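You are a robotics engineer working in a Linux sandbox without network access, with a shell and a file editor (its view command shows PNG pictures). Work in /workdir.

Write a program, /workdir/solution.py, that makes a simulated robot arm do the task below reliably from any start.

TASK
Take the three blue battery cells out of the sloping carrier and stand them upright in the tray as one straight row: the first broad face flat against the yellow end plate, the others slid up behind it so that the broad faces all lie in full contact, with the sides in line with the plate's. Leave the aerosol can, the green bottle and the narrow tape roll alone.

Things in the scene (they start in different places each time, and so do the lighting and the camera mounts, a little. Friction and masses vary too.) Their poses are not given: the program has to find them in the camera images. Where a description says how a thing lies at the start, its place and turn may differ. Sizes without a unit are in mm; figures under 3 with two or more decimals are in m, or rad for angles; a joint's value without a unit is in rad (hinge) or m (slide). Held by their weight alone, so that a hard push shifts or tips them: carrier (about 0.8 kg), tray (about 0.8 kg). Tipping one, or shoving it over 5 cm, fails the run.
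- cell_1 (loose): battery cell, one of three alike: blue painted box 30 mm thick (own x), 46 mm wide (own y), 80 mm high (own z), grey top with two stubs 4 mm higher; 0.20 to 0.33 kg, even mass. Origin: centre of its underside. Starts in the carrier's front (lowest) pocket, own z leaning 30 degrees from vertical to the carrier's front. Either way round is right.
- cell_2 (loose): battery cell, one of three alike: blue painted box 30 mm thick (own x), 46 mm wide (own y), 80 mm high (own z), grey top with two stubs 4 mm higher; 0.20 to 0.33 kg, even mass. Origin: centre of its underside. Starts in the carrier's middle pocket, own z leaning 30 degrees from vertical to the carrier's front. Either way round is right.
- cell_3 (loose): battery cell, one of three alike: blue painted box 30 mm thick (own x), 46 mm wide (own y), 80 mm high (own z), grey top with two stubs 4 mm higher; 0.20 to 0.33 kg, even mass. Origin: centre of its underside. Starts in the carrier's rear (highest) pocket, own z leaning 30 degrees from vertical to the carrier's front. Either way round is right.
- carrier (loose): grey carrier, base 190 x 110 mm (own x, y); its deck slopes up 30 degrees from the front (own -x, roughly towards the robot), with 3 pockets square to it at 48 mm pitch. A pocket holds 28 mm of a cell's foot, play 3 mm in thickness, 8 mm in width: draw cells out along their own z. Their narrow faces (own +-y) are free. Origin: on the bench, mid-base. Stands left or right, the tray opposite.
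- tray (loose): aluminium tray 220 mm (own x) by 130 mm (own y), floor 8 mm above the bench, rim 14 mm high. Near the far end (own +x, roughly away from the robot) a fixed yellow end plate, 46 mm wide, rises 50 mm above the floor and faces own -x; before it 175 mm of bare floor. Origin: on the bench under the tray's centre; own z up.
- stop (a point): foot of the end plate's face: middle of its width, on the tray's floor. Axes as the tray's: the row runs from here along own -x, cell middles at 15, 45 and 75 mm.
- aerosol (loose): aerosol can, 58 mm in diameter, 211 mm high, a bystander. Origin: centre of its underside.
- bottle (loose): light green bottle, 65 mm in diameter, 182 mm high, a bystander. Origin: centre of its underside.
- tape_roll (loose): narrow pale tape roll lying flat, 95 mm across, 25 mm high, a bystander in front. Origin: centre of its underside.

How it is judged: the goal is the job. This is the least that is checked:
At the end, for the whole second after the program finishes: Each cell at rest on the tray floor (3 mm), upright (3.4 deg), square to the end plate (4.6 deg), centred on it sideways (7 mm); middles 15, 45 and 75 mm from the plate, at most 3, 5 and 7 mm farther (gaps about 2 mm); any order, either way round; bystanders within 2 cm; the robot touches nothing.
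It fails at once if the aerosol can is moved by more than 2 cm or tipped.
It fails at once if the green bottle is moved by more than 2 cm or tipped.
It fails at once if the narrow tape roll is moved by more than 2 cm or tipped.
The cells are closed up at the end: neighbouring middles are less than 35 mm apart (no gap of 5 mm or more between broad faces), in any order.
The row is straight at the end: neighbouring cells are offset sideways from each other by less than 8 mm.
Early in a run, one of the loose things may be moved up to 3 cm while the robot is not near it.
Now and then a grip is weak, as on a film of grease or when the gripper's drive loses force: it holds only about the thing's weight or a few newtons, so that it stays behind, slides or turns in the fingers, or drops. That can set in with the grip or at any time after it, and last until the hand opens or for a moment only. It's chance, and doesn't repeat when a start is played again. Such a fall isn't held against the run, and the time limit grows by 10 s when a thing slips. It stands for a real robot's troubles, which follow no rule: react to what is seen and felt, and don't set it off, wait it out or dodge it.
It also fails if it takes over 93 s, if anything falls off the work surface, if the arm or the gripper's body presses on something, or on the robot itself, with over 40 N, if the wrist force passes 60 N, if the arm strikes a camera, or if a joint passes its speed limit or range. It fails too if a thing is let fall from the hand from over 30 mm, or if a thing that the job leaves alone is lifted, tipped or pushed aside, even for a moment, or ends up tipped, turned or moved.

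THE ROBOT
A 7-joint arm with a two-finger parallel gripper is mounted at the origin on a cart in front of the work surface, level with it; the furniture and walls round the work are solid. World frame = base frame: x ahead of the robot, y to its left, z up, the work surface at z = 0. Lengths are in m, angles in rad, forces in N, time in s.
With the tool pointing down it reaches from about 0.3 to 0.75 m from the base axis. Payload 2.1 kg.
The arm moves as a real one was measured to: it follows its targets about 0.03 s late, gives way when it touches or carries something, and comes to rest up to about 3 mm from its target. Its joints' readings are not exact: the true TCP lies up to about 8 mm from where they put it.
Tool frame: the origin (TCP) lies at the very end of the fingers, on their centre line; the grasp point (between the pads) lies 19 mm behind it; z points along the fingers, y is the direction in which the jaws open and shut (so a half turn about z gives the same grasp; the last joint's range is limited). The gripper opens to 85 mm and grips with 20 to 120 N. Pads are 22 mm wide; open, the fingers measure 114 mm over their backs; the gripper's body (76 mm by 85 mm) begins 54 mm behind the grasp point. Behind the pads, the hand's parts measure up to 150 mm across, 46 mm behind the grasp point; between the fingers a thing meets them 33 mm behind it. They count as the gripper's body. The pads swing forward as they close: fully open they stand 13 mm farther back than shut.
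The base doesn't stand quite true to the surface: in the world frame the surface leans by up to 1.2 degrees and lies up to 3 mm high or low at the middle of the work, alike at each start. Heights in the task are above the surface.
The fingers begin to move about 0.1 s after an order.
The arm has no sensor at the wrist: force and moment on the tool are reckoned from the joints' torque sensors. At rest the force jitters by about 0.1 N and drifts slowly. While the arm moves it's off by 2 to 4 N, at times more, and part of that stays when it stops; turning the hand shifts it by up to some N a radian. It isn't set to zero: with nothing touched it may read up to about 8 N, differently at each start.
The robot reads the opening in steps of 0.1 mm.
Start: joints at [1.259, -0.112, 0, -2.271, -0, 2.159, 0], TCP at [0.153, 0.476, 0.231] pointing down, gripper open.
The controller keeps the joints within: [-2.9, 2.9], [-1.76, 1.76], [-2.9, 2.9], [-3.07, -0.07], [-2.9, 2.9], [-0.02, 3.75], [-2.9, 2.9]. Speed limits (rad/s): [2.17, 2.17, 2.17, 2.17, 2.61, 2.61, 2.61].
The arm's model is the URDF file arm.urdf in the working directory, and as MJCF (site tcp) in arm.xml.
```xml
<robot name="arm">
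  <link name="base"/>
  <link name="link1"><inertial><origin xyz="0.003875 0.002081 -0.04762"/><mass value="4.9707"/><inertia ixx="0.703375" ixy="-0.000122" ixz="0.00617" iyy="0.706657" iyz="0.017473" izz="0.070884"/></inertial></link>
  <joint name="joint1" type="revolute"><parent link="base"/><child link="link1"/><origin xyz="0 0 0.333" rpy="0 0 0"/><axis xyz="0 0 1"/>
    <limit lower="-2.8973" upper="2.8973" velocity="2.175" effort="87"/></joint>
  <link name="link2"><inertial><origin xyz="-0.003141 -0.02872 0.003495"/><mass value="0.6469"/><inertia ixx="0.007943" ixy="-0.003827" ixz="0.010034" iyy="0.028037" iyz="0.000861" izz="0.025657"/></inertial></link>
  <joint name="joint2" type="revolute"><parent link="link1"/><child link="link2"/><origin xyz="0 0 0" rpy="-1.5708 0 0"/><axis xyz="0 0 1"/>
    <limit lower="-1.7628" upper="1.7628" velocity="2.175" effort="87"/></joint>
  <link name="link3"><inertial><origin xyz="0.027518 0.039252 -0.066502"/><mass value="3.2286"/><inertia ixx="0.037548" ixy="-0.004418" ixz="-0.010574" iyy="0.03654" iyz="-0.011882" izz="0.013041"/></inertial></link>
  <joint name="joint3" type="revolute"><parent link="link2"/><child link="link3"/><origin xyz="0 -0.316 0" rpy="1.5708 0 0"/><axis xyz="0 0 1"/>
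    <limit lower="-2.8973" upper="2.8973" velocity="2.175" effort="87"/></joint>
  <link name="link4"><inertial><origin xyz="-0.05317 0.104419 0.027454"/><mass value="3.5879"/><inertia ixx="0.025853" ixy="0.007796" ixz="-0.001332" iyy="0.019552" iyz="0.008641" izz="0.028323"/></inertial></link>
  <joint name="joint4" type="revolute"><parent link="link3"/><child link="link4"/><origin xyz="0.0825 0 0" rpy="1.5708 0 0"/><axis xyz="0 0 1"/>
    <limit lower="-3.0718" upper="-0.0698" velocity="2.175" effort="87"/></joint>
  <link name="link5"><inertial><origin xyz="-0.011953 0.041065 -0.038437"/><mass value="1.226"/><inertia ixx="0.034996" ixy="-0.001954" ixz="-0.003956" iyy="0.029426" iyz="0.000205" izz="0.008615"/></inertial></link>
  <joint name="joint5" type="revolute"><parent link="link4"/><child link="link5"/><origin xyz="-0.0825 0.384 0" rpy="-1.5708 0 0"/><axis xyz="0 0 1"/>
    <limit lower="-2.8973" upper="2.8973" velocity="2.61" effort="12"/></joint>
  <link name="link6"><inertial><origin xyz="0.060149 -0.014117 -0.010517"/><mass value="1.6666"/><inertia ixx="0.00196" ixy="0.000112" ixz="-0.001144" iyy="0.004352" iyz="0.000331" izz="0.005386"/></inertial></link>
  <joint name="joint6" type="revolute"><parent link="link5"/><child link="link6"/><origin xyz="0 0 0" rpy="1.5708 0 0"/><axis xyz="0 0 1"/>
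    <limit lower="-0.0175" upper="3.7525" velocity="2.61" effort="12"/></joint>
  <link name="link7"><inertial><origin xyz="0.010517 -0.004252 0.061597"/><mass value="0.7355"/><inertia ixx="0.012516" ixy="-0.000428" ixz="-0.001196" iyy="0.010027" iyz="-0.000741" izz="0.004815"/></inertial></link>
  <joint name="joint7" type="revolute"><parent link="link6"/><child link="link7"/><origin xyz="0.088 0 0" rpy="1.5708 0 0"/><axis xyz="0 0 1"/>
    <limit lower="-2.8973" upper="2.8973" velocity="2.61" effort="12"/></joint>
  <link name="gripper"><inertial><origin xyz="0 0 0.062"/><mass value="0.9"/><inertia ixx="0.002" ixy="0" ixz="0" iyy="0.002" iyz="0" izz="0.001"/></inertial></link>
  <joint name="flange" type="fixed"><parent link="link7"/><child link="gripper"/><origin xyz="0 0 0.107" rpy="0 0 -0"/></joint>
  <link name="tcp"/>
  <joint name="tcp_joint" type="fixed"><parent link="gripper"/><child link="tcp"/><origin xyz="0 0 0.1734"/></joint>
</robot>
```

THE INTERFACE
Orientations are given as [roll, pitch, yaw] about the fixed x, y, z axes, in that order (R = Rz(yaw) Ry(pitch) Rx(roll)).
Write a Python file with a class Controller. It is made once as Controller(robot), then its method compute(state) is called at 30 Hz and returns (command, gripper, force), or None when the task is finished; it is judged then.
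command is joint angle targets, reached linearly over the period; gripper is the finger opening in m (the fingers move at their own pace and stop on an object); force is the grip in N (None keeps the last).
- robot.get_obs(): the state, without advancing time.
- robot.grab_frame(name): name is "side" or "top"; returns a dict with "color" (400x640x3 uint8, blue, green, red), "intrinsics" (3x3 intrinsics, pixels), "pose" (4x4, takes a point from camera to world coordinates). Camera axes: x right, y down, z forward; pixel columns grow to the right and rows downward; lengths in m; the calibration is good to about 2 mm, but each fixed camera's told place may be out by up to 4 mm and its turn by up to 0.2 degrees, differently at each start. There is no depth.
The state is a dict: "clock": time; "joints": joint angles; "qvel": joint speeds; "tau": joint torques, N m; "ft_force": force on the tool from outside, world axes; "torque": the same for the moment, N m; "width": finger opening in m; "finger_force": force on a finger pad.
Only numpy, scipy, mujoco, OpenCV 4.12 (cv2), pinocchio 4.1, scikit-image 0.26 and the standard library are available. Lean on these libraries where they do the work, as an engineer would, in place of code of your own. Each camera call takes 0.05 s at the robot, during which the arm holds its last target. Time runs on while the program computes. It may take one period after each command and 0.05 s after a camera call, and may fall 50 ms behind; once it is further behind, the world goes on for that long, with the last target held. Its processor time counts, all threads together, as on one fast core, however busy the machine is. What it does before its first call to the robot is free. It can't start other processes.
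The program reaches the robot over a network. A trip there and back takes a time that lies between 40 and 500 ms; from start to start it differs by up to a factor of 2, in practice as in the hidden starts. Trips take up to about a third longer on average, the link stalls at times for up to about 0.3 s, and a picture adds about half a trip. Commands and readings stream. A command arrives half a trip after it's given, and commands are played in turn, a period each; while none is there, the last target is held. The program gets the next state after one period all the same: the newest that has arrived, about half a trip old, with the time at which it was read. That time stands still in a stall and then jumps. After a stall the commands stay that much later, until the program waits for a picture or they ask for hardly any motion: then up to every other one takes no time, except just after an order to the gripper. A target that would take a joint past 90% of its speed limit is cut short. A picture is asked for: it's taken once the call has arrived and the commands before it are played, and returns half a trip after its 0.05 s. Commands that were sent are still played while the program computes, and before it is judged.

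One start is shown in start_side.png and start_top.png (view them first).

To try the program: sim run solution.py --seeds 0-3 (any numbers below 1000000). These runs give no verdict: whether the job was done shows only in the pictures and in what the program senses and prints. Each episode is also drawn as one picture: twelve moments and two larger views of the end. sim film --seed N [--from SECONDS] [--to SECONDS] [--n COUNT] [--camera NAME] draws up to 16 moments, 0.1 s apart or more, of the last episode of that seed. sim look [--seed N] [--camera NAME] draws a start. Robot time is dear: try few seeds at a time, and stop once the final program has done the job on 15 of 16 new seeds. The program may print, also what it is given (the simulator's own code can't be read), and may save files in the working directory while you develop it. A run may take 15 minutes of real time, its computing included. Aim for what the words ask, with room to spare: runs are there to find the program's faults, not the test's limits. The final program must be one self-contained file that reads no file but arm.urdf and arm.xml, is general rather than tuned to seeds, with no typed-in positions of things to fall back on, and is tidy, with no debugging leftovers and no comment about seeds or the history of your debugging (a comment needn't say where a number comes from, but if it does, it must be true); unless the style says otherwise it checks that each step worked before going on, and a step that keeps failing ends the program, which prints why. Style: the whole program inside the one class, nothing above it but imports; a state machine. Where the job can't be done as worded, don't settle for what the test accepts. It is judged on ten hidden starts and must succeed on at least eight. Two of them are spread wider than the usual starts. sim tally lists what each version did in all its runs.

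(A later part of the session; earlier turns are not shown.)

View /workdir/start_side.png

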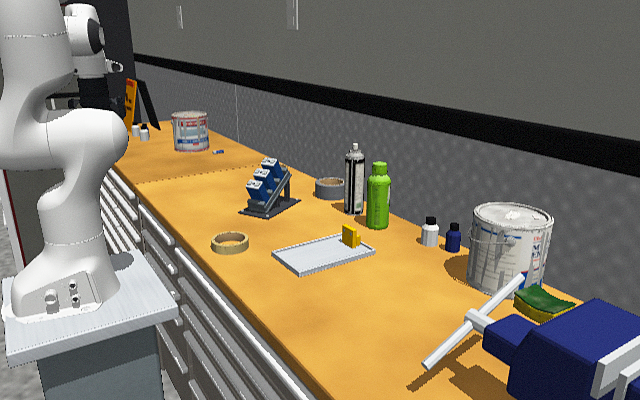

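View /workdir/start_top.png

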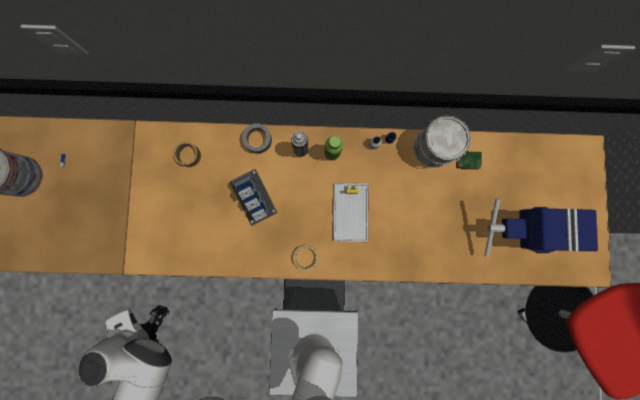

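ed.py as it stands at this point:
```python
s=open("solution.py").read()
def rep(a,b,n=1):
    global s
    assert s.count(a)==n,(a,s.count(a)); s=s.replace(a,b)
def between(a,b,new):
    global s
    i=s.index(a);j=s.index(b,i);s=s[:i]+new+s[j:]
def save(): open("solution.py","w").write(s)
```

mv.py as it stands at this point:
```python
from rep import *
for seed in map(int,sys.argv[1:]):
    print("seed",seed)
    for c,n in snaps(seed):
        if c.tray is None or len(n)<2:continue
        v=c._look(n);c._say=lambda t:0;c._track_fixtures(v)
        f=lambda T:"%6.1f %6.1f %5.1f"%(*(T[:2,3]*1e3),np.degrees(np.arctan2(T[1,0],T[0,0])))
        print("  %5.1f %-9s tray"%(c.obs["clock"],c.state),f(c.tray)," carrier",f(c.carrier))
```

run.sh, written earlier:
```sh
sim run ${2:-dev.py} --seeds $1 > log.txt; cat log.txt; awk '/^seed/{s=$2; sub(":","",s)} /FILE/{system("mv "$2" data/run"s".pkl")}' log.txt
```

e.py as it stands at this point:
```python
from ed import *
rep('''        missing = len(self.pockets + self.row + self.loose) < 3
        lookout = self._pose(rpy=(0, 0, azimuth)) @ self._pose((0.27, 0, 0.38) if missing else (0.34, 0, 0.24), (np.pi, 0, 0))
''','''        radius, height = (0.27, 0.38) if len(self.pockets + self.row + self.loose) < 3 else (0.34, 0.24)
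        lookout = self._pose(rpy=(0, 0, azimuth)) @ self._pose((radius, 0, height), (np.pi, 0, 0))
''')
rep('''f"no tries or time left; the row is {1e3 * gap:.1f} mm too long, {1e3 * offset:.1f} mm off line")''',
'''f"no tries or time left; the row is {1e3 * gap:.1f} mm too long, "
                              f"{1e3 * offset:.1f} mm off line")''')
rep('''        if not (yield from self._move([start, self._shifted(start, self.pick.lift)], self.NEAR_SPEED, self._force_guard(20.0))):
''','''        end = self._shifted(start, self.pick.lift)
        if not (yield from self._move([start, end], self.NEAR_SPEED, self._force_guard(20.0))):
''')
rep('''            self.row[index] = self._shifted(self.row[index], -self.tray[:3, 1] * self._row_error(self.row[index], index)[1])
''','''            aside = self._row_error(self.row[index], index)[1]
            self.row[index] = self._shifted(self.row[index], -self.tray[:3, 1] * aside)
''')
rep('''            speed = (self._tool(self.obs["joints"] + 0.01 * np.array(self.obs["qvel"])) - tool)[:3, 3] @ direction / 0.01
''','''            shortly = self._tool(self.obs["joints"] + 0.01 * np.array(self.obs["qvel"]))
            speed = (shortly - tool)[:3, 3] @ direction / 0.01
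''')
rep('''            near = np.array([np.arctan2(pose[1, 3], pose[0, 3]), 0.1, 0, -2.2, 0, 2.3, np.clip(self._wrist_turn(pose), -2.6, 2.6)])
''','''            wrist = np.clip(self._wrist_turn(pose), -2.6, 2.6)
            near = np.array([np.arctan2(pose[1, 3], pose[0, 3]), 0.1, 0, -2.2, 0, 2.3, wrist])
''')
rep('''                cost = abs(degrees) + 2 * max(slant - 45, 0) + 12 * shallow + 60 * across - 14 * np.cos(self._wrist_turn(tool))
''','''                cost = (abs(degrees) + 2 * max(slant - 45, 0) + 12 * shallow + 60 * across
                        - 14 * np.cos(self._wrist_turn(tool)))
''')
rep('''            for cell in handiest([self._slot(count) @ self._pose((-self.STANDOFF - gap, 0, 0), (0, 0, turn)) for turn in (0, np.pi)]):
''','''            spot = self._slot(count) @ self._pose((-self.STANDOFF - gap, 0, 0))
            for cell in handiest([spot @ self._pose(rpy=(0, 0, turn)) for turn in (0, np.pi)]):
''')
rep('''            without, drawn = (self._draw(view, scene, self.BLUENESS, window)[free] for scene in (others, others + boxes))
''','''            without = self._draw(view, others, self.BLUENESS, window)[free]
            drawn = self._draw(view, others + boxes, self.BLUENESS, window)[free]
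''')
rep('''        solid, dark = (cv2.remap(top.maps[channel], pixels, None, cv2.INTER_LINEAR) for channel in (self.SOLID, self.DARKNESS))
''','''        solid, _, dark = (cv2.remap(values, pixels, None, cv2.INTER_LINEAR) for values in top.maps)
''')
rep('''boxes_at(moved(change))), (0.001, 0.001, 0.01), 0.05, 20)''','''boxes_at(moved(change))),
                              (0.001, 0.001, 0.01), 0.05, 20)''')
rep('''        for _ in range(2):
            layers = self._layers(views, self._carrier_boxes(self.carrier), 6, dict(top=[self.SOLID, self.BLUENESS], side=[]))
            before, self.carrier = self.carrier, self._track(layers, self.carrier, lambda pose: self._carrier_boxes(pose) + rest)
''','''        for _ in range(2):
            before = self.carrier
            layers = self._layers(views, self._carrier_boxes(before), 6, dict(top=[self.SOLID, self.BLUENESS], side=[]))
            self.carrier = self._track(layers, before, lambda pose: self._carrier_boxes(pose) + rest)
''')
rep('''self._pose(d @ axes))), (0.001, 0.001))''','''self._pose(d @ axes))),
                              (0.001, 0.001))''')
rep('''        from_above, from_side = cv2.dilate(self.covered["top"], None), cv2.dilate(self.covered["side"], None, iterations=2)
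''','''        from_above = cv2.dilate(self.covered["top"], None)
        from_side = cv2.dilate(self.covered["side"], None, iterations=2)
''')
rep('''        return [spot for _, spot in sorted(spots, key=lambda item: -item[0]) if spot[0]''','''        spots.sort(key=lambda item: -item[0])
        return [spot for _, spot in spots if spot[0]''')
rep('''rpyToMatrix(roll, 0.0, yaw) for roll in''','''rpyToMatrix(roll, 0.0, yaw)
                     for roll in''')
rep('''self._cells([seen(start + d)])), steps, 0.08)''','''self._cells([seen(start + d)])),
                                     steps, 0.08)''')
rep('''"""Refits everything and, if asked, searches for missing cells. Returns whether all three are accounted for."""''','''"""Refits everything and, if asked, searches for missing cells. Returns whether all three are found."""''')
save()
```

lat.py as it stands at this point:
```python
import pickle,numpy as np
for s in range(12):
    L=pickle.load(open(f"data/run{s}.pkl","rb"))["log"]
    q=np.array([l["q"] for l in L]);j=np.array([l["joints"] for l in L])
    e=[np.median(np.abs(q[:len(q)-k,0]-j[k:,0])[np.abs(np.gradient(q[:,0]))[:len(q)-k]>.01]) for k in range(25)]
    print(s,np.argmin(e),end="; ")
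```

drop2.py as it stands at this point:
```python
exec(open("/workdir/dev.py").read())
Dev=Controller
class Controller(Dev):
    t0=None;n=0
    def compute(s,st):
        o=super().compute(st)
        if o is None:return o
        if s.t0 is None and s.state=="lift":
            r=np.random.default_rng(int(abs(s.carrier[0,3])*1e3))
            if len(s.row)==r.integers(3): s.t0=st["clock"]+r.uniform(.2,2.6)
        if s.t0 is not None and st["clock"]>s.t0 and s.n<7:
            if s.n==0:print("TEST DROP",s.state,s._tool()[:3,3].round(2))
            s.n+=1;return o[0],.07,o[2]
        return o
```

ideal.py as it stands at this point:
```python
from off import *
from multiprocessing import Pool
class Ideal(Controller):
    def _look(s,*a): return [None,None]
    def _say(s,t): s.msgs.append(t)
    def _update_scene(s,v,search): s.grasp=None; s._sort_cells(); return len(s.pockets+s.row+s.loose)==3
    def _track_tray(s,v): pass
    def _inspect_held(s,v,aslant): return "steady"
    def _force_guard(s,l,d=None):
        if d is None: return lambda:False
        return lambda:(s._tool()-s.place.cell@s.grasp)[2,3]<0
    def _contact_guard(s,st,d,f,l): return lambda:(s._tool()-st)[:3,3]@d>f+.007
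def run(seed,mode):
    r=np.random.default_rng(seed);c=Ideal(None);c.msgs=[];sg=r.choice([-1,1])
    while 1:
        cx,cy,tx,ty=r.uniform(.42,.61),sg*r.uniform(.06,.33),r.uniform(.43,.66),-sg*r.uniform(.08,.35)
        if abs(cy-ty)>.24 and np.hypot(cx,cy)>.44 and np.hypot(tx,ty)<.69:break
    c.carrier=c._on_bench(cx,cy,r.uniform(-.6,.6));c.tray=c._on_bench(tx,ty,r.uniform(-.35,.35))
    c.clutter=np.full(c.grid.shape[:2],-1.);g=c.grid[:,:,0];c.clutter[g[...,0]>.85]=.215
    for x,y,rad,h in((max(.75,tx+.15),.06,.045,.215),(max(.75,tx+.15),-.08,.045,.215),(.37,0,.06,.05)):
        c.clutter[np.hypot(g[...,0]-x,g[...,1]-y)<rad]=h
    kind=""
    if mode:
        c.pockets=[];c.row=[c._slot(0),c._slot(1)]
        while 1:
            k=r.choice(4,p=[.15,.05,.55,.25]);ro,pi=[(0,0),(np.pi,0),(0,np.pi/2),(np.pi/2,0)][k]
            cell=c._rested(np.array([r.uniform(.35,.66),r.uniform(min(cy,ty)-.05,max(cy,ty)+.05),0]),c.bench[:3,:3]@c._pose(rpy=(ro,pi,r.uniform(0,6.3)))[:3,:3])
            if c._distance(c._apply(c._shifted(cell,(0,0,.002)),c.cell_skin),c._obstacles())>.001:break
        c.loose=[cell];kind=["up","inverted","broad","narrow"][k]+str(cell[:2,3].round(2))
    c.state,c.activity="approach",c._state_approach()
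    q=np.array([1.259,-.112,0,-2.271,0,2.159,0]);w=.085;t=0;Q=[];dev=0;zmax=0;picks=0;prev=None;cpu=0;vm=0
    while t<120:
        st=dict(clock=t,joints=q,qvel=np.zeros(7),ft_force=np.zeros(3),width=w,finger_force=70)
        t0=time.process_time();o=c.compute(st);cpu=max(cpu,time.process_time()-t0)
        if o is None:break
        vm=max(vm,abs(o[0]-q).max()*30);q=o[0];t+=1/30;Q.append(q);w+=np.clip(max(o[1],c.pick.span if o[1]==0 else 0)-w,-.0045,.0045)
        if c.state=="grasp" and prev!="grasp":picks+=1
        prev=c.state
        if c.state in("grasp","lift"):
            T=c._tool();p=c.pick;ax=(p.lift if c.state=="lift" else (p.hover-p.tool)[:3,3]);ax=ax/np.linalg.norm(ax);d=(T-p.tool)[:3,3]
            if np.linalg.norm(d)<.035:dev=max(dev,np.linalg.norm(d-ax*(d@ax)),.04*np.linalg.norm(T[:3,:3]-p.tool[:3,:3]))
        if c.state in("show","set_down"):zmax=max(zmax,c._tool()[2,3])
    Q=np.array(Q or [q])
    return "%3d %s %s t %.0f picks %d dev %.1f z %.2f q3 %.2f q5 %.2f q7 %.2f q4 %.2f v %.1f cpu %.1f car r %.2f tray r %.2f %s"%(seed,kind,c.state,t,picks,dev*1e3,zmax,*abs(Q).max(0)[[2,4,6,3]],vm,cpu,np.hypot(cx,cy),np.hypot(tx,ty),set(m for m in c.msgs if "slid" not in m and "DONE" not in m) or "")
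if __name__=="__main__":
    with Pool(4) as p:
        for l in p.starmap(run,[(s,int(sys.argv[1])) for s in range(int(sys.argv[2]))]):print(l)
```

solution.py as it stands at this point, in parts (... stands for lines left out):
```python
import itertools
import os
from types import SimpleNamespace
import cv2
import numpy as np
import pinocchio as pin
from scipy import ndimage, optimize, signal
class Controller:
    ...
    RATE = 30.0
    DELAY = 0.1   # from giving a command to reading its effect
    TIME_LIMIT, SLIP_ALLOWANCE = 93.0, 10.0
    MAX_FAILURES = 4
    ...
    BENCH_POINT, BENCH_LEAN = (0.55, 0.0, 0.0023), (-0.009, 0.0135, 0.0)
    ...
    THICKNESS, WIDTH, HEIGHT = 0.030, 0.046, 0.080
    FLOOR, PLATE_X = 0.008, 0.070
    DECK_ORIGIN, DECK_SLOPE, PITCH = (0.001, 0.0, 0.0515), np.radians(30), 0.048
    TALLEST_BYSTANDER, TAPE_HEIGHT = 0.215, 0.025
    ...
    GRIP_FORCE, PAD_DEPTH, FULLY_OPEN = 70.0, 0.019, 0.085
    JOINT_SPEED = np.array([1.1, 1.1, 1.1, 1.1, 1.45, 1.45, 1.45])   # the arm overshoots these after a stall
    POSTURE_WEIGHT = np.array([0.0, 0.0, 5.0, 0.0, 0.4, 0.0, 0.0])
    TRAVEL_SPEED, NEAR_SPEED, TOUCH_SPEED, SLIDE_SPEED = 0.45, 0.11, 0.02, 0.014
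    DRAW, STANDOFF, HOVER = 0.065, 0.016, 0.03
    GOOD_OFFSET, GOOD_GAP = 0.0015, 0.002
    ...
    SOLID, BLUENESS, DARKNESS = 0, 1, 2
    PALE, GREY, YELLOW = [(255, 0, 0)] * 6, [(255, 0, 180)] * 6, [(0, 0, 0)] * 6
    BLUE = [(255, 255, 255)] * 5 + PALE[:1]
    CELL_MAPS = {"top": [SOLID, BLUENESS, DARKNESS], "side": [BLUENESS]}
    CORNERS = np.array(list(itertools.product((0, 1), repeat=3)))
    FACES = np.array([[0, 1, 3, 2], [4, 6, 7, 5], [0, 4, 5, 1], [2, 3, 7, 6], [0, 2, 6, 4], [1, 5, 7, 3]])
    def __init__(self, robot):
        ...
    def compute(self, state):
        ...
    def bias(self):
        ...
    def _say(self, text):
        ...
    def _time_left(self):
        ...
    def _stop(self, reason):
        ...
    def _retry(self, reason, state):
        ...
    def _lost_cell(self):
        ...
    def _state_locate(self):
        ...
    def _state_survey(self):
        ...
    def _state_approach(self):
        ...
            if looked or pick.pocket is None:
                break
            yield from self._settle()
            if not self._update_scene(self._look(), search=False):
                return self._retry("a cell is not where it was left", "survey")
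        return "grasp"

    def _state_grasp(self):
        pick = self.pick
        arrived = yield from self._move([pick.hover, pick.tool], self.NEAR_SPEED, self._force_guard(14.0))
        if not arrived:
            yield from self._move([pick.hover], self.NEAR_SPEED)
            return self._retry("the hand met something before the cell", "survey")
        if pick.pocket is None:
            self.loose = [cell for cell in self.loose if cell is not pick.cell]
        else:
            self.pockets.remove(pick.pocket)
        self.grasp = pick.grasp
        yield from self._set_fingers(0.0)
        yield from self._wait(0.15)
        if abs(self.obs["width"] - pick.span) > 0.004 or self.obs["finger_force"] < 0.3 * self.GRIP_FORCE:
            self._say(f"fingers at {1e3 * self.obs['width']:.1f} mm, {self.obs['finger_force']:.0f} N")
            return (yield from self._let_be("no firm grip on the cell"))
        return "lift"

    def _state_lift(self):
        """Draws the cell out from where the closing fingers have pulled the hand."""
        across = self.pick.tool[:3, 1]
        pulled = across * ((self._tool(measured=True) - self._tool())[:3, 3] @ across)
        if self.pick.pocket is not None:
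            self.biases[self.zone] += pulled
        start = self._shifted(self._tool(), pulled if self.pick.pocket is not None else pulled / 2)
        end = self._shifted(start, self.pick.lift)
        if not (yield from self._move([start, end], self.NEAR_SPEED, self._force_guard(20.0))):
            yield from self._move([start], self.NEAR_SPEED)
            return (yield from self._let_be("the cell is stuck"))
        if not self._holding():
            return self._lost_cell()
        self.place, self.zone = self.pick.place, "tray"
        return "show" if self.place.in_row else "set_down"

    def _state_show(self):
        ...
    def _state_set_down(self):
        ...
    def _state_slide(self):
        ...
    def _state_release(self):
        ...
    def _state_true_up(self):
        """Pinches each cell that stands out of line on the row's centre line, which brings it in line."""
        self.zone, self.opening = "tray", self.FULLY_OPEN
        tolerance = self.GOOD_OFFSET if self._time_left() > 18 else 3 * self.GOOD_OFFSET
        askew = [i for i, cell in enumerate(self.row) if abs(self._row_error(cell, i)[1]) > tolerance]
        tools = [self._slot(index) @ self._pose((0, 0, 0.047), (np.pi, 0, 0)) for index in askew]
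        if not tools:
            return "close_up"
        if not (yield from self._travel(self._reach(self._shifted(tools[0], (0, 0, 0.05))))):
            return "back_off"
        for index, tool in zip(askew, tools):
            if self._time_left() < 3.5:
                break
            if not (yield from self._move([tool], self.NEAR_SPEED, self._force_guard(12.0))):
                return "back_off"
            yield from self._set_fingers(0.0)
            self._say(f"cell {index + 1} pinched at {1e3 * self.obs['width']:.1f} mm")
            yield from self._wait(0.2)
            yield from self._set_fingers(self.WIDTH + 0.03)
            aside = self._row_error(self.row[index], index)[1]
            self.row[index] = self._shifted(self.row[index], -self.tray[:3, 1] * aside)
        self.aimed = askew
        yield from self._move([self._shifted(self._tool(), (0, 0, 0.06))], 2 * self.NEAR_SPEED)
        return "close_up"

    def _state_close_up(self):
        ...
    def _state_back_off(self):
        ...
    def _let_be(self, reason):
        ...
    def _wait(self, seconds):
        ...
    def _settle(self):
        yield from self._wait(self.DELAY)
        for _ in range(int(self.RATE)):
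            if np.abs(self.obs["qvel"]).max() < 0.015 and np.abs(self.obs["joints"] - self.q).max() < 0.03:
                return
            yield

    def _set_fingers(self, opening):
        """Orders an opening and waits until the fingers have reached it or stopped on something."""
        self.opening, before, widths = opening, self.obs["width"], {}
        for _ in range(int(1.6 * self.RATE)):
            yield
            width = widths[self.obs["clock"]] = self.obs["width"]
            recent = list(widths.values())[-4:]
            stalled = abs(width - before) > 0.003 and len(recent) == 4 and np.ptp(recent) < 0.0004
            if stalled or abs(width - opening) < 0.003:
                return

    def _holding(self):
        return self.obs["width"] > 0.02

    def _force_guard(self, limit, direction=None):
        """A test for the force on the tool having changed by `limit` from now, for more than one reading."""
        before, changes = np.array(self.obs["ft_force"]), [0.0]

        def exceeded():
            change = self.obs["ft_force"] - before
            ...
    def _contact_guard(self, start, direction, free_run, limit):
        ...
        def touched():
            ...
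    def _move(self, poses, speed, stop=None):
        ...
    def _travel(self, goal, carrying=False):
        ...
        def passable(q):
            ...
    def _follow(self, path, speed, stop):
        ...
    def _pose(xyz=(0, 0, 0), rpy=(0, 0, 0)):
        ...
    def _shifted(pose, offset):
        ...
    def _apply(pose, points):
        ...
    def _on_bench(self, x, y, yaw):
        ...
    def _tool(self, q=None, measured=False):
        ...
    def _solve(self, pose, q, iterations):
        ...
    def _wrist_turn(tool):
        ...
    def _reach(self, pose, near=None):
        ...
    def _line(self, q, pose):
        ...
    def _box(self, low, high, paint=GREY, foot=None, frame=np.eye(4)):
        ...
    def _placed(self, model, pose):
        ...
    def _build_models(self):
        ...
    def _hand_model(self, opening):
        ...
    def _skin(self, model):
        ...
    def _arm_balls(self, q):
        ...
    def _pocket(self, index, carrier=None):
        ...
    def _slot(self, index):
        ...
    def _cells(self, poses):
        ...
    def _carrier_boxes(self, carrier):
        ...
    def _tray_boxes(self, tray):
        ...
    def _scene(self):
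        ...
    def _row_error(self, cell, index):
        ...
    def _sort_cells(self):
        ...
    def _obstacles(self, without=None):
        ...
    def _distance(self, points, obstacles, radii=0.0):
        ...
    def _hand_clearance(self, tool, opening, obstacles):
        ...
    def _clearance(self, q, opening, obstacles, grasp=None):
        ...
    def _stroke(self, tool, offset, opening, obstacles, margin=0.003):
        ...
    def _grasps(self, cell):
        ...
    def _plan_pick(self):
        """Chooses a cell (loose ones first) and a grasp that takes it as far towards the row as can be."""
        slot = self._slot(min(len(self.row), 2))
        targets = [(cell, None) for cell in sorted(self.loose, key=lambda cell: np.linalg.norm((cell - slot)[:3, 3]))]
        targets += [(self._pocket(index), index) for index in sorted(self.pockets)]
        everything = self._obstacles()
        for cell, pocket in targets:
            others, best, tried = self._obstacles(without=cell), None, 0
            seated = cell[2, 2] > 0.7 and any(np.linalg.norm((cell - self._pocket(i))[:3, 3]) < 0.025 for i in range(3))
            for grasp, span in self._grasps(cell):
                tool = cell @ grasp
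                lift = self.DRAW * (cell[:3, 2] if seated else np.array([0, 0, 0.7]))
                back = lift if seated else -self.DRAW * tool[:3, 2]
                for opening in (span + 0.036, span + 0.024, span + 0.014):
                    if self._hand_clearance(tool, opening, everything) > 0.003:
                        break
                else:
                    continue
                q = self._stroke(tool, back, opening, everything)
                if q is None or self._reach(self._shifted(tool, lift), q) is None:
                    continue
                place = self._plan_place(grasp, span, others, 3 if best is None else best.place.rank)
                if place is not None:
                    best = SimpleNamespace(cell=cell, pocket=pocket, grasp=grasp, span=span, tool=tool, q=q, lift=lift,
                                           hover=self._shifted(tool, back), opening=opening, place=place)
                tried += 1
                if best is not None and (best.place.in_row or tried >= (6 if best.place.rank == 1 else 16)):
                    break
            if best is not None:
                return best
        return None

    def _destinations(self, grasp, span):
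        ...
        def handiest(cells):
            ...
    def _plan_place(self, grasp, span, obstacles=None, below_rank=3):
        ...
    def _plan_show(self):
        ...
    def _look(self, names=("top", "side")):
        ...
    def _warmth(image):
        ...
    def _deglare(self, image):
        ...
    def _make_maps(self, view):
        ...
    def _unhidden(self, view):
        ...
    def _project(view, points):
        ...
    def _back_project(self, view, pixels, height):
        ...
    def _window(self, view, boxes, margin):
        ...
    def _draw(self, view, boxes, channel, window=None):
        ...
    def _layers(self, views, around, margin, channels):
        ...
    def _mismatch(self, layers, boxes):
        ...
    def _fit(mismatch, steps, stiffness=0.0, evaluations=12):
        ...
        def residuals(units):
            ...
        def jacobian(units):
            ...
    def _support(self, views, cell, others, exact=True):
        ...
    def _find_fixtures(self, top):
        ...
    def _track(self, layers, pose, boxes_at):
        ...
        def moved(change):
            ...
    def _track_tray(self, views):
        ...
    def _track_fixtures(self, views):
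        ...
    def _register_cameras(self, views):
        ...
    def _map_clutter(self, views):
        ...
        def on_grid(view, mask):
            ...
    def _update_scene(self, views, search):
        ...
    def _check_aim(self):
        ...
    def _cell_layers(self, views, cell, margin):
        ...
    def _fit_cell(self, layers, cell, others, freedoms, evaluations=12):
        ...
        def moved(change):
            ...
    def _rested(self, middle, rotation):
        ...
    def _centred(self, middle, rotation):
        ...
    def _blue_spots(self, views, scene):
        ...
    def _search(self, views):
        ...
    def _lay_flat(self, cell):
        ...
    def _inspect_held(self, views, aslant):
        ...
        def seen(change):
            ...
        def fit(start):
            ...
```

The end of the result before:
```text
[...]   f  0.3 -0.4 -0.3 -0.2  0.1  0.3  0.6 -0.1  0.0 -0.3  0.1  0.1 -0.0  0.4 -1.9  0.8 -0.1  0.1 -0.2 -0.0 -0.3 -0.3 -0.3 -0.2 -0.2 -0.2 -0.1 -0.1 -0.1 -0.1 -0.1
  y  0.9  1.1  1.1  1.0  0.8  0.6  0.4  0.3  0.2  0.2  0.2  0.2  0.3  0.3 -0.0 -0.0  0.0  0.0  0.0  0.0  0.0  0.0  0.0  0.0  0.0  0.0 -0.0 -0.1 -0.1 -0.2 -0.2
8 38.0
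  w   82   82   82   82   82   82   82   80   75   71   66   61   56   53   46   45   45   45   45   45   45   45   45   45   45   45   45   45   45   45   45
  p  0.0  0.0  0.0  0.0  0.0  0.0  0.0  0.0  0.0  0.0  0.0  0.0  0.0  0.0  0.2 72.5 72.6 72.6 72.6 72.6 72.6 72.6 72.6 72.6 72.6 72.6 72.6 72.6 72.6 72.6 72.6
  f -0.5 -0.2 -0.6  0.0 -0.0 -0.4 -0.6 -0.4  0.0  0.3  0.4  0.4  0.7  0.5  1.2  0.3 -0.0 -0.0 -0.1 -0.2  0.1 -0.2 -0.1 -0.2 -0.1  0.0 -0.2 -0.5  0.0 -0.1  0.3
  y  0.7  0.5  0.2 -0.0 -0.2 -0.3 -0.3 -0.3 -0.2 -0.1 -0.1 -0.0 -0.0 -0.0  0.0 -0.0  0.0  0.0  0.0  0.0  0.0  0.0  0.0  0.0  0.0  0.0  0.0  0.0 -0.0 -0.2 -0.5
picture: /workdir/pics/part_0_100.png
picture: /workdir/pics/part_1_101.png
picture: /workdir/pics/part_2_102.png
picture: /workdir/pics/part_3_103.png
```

```bash
cd /workdir; python - <<'E'
import cv2,numpy as np
o=[]
for i in range(4):
    a=cv2.imread(f"pics/part_{i}_{100+i}.png");print(a.shape);h,w=a.shape[:2]
    n=2 if w<2.0*h*1.7 else 4
    t=w//n;A,B=a[:,:t],a[:,t:2*t]
    m=np.dstack([cv2.cvtColor(A,6)]*2+[cv2.cvtColor(B,6)])
    o.append(cv2.resize(m[int(h*.3):int(h*.75),int(t*.25):int(t*.8)],(700,400),interpolation=cv2.INTER_CUBIC))
cv2.imwrite("z.png",np.vstack([np.hstack(o[:2]),np.hstack(o[2:])]))
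E
```

View /workdir/z.png

```text
(450, 1200, 3)
(450, 1200, 3)
(450, 1200, 3)
(450, 1200, 3)
```

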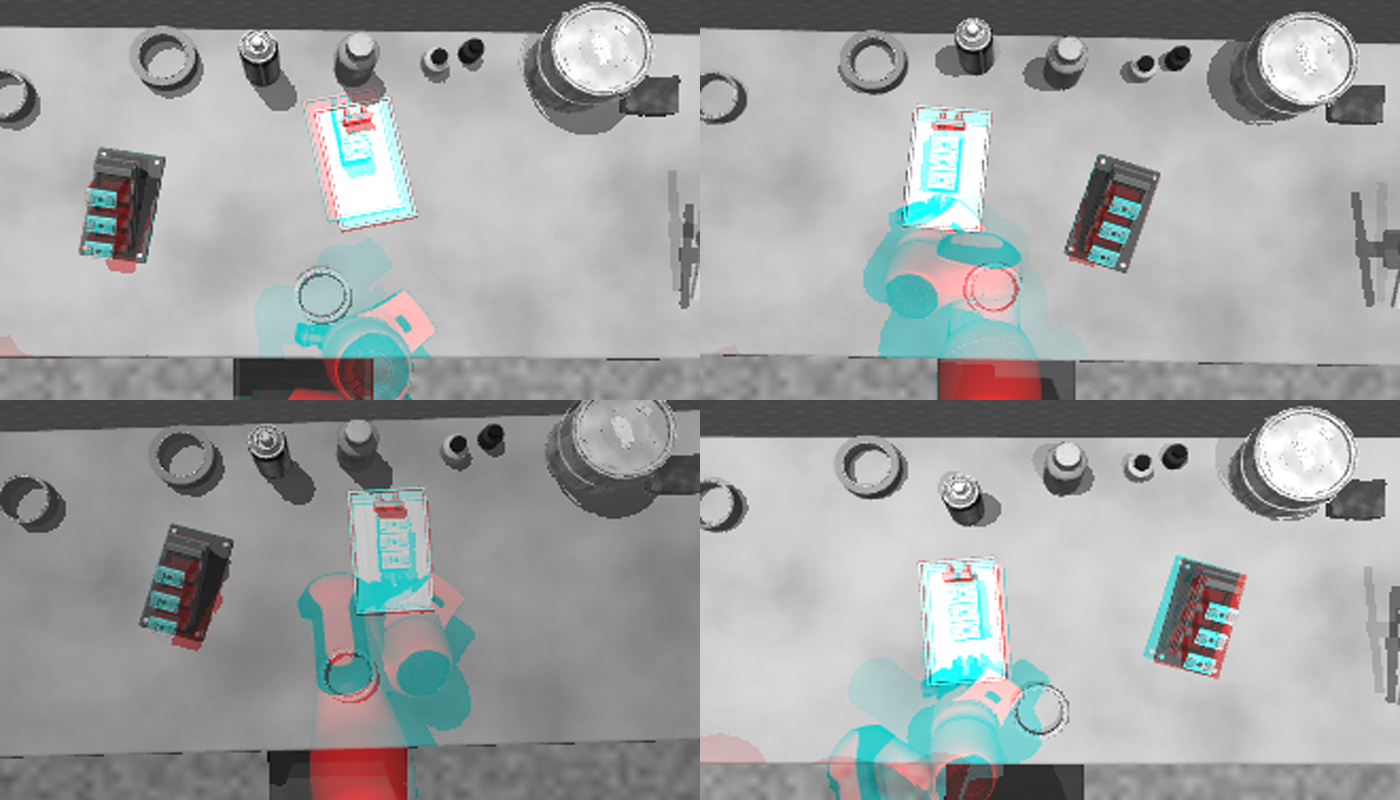

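```bash
cd /workdir; cat > e.py <<'E'
from ed import *
between('    def _state_grasp(', '        if pick.pocket is None:\n            self.loose = [', '''    def _state_grasp(self):
        """Takes hold of the cell. What the fingers feel of being off its centre corrects the arm's bias."""
        pick, moment = self.pick, np.array(self.obs["torque"])
        across = pick.tool[:3, 1]
        if not (yield from self._move([pick.hover, pick.tool], self.NEAR_SPEED, self._force_guard(9.0))):
            # Most likely a finger has come down on the cell; the moment tells which.
            side = -np.sign((self.obs["torque"] - moment) @ pick.tool[:3, 0])
            yield from self._move([pick.hover], self.NEAR_SPEED)
            if pick.pocket is not None:
                self.biases[self.zone] += 0.01 * side * across
            return self._retry("the hand met something before the cell", "survey")
''')
rep('''        yield from self._set_fingers(0.0)
        yield from self._wait(0.15)
''','''        first_touch = yield from self._set_fingers(0.0)
        yield from self._wait(0.15)
        pull = (self._tool(measured=True) - self._tool())[:3, 3] @ across
        pick.pulled = pull * across
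        if pick.pocket is not None and abs(pull) > 0.001:
            self.biases[self.zone] += np.sign(pull) * across * max(abs(pull), (first_touch - pick.span) / 2)
''')
between('''        across = self.pick.tool[:3, 1]
        pulled =''','''        end = self._shifted(start, self.pick.lift)''','''        start = self._shifted(self._tool(), self.pick.pulled * (0.5 if self.pick.pocket is None else 1.0))
''')
between('    def _set_fingers(','    def _holding(','''    def _set_fingers(self, opening):
        """Orders an opening and waits until the fingers stop. Returns the widest at which a pad felt a touch."""
        self.opening, before, widths, touch = opening, self.obs["width"], {}, 0.0
        for _ in range(int(1.6 * self.RATE)):
            yield
            width = widths[self.obs["clock"]] = self.obs["width"]
            if self.obs["finger_force"] > 0.1:
                touch = max(touch, width)
            recent = list(widths.values())[-4:]
            stalled = abs(width - before) > 0.003 and len(recent) == 4 and np.ptp(recent) < 0.0004
            if stalled or abs(width - opening) < 0.003:
                break
        return touch

''')
rep("(span + 0.036, span + 0.024","(span + 0.039, span + 0.024")
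save()
E
python e.py; sed -i 's/ft_force=np.zeros(3),/ft_force=np.zeros(3),torque=np.zeros(3),/' ideal.py
python - <<'E'
import pickle,numpy as np
from solution import Controller
# force change during free approach strokes, to size the guard
import itertools
m=[]
for s in range(14):
    L=pickle.load(open(f"data/run{s}.pkl","rb"))["log"]
    for st,g in itertools.groupby(L,key=lambda l:l["state"]):
        g=list(g)
        if st=="grasp":
            g=[l for l in g if l["clock"]>g[0]["clock"]]
            k=next((i for i,l in enumerate(g) if l["finger_force"]>0),len(g))
            m.append((max(np.linalg.norm(l["ft_force"]-g[0]["ft_force"]) for l in g[:k]),max(np.linalg.norm(l["torque"]-g[0]["torque"]) for l in g[:k])))
m=np.array(m);print(np.sort(m[:,0]).round(1));print(np.sort(m[:,1]).round(2))
E
OMP_NUM_THREADS=1 python ideal.py 0 60 | grep -c " done "
cat > offc.py <<'E'
exec(open("/workdir/dev.py").read())
Dev=Controller
class Controller(Dev):
    def __init__(s,r):
        super().__init__(r); s.biases["carrier"]+=(0,.024,0)
    def _state_lift(s):
        print("carrier bias",(s.biases["carrier"]*1e3).round(1))
        return super()._state_lift()
E
```

```text
[1.7 1.9 2.1 2.2 2.3 2.3 2.4 2.4 2.5 2.6 2.6 2.6 2.7 2.7 2.7 2.7 2.7 2.7
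 2.7 2.8 2.8 2.9 3.  3.  3.  3.  3.1 3.1 3.2 3.3 3.4 3.4 3.4 3.4 3.5 3.5
 3.5 3.5 3.6 3.8 3.9 3.9 4.  4.  4.  4.2 4.2 4.4 4.7 4.9 5.1 5.4 5.6 5.9
 8.8]
[0.1  0.12 0.13 0.15 0.15 0.17 0.18 0.18 0.19 0.2  0.2  0.21 0.21 0.23
 0.23 0.24 0.28 0.28 0.29 0.3  0.3  0.31 0.31 0.31 0.32 0.32 0.33 0.33
 0.34 0.36 0.39 0.42 0.43 0.43 0.44 0.45 0.46 0.49 0.51 0.51 0.59 0.62
 0.65 0.65 0.66 0.69 0.7  0.72 0.74 0.79 0.82 0.88 0.95 1.03 1.21]
60
```

```bash
cd /workdir; cat > e.py <<'E'
from ed import *
between('        pick, moment = self.pick','        if pick.pocket is None:\n            self.loose = [', '''        pick, across = self.pick, self.pick.tool[:3, 1]
        if not (yield from self._move([pick.hover, pick.tool], self.NEAR_SPEED, self._force_guard(11.0))):
            yield from self._move([pick.hover], self.NEAR_SPEED)
            reason = "the hand met something before the cell"
            if pick.pocket is not None:
                # Most likely a finger has come down on the cell: aim to one side, then to the other.
                self.biases[self.zone] += across * (0.012, -0.024, 0.012, 0.0)[self.failures.get(reason, 0)]
            return self._retry(reason, "survey")
''')
save()
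E
python e.py; bash run.sh 103 | cut -c1-200 | grep -v inspect; OMP_NUM_THREADS=1 python mv.py 103; bash run.sh 14 offc.py | cut -c1-200|grep -v inspect;  OMP_NUM_THREADS=1 python mv.py 14; sim tally | tail -3
```

```text
seed 103: ran (64.44 s, 1.93 s of it while the program computed)
  peaks (forces smoothed over 0.04 s; joint_speed as a share of its limit): {'wrist_N': 10.52, 'joint_speed': 0.61}
  printed:
       [locate 0.0]   [approach 0.0](cpu 0.68)  3.6 s  the tray lies 17 mm from where it was expected
       [slide 11.7] 13.2 s  cell 1 slid up, contact felt at -3.6 mm
       [release 13.4]   [approach 14.3] 16.6 s    row 1: +2.0 mm back, +5.2 mm aside
       [slide 28.4] 30.4 s  cell 2 slid up, contact felt at +0.5 mm
       [release 30.6]   [approach 31.5] 33.5 s    row 1: +2.7 mm back, +4.5 mm aside
     33.5 s    row 2: +1.4 mm back, -0.4 mm aside
       [slide 43.6] 45.5 s  cell 3 slid up, contact felt at -0.3 mm
       [release 45.8]   [survey 46.8] 48.3 s    row 1: +2.4 mm back, +4.3 mm aside
     48.3 s    row 2: +1.6 mm back, -0.9 mm aside
     48.3 s    row 3: +1.6 mm back, -0.6 mm aside
       [true_up 48.1](cpu 0.39) 51.0 s  cell 1 pinched at 45.1 mm
       [close_up 52.3]   [survey 59.7] 62.8 s    row 1: +2.2 mm back, +0.5 mm aside
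     62.8 s    row 2: +3.1 mm back, -0.3 mm aside
     62.8 s    row 3: +0.6 mm back, -1.1 mm aside
     62.8 s  DONE: the row is straight and closed
       [done 62.5](cpu 0.32)
    FILE /workdir/data/r1799217814318_3290.pkl
seed 103 drawn, picture: /workdir/pics/film_85_103.png
1 run
seed 103
    3.6 approach  tray  503.4   82.3   4.6  carrier  519.7 -302.3 -16.1
    8.7 show      tray  503.4   82.3   4.6  carrier  524.0 -297.2 -19.1
   16.6 approach  tray  503.7   82.4   4.5  carrier  523.0 -297.9 -18.0
   23.3 show      tray  503.7   82.4   4.5  carrier  524.4 -297.5 -18.8
   33.5 approach  tray  504.2   82.3   4.5  carrier  523.3 -298.3 -18.1
   39.2 show      tray  504.4   82.5   4.4  carrier  525.1 -297.2 -18.7
   48.3 survey    tray  504.9   82.5   4.3  carrier  525.0 -297.2 -18.6
   62.8 survey    tray  507.4   82.7   4.3  carrier  525.0 -297.2 -18.6
seed 14: ran (21.89 s, 1.18 s of it while the program computed)
  peaks (forces smoothed over 0.04 s; joint_speed as a share of its limit): {'wrist_N': 35.07, 'joint_speed': 0.58}
  printed:
       [locate 0.0]   [approach 0.0](cpu 0.55)  3.2 s  the tray lies 22 mm from where it was expected
       [grasp 3.0]  4.5 s  the hand met something before the cell
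       [survey 4.5]   [approach 6.2](cpu 0.32)   [grasp 8.4]  9.8 s  the hand met something before the cell
       [survey 9.8]   [approach 11.6]   [grasp 13.7] 15.2 s  the hand met something before the cell
       [survey 15.2]   [approach 17.0]   [grasp 19.2] 20.5 s  STOPPED: the hand met something before the cell, 4 times
       [stopped 20.5]
    FILE /workdir/data/r1799217865769_3316.pkl
seed 14 drawn, picture: /workdir/pics/film_86_14.png
1 run
seed 14
    3.2 approach  tray  563.6  214.8   6.3  carrier  499.8 -106.3  23.1
    6.4 survey    tray  563.6  214.8   6.3  carrier  511.1 -103.5  27.7
    8.6 approach  tray  563.6  214.8   6.3  carrier  510.8 -103.9  27.6
   11.8 survey    tray  563.6  214.8   6.3  carrier  514.6 -101.1  28.7
   13.9 approach  tray  563.6  214.8   6.3  carrier  514.6 -101.1  28.7
   17.2 survey    tray  563.6  214.8   6.3  carrier  527.3  -99.1  33.4
   19.4 approach  tray  563.6  214.8   6.3  carrier  527.3  -99.1  33.4
version 9, dev.py: 1 runs, on seeds 103; peak wrist force 10 N, highest fall 0 mm, largest shift of a thing to be left alone 9 mm
version 10, offc.py: 1 runs, on seeds 14; peak wrist force 35 N, highest fall 0 mm, largest shift of a thing to be left alone 39 mm
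The program as it stands hasn't run.
```

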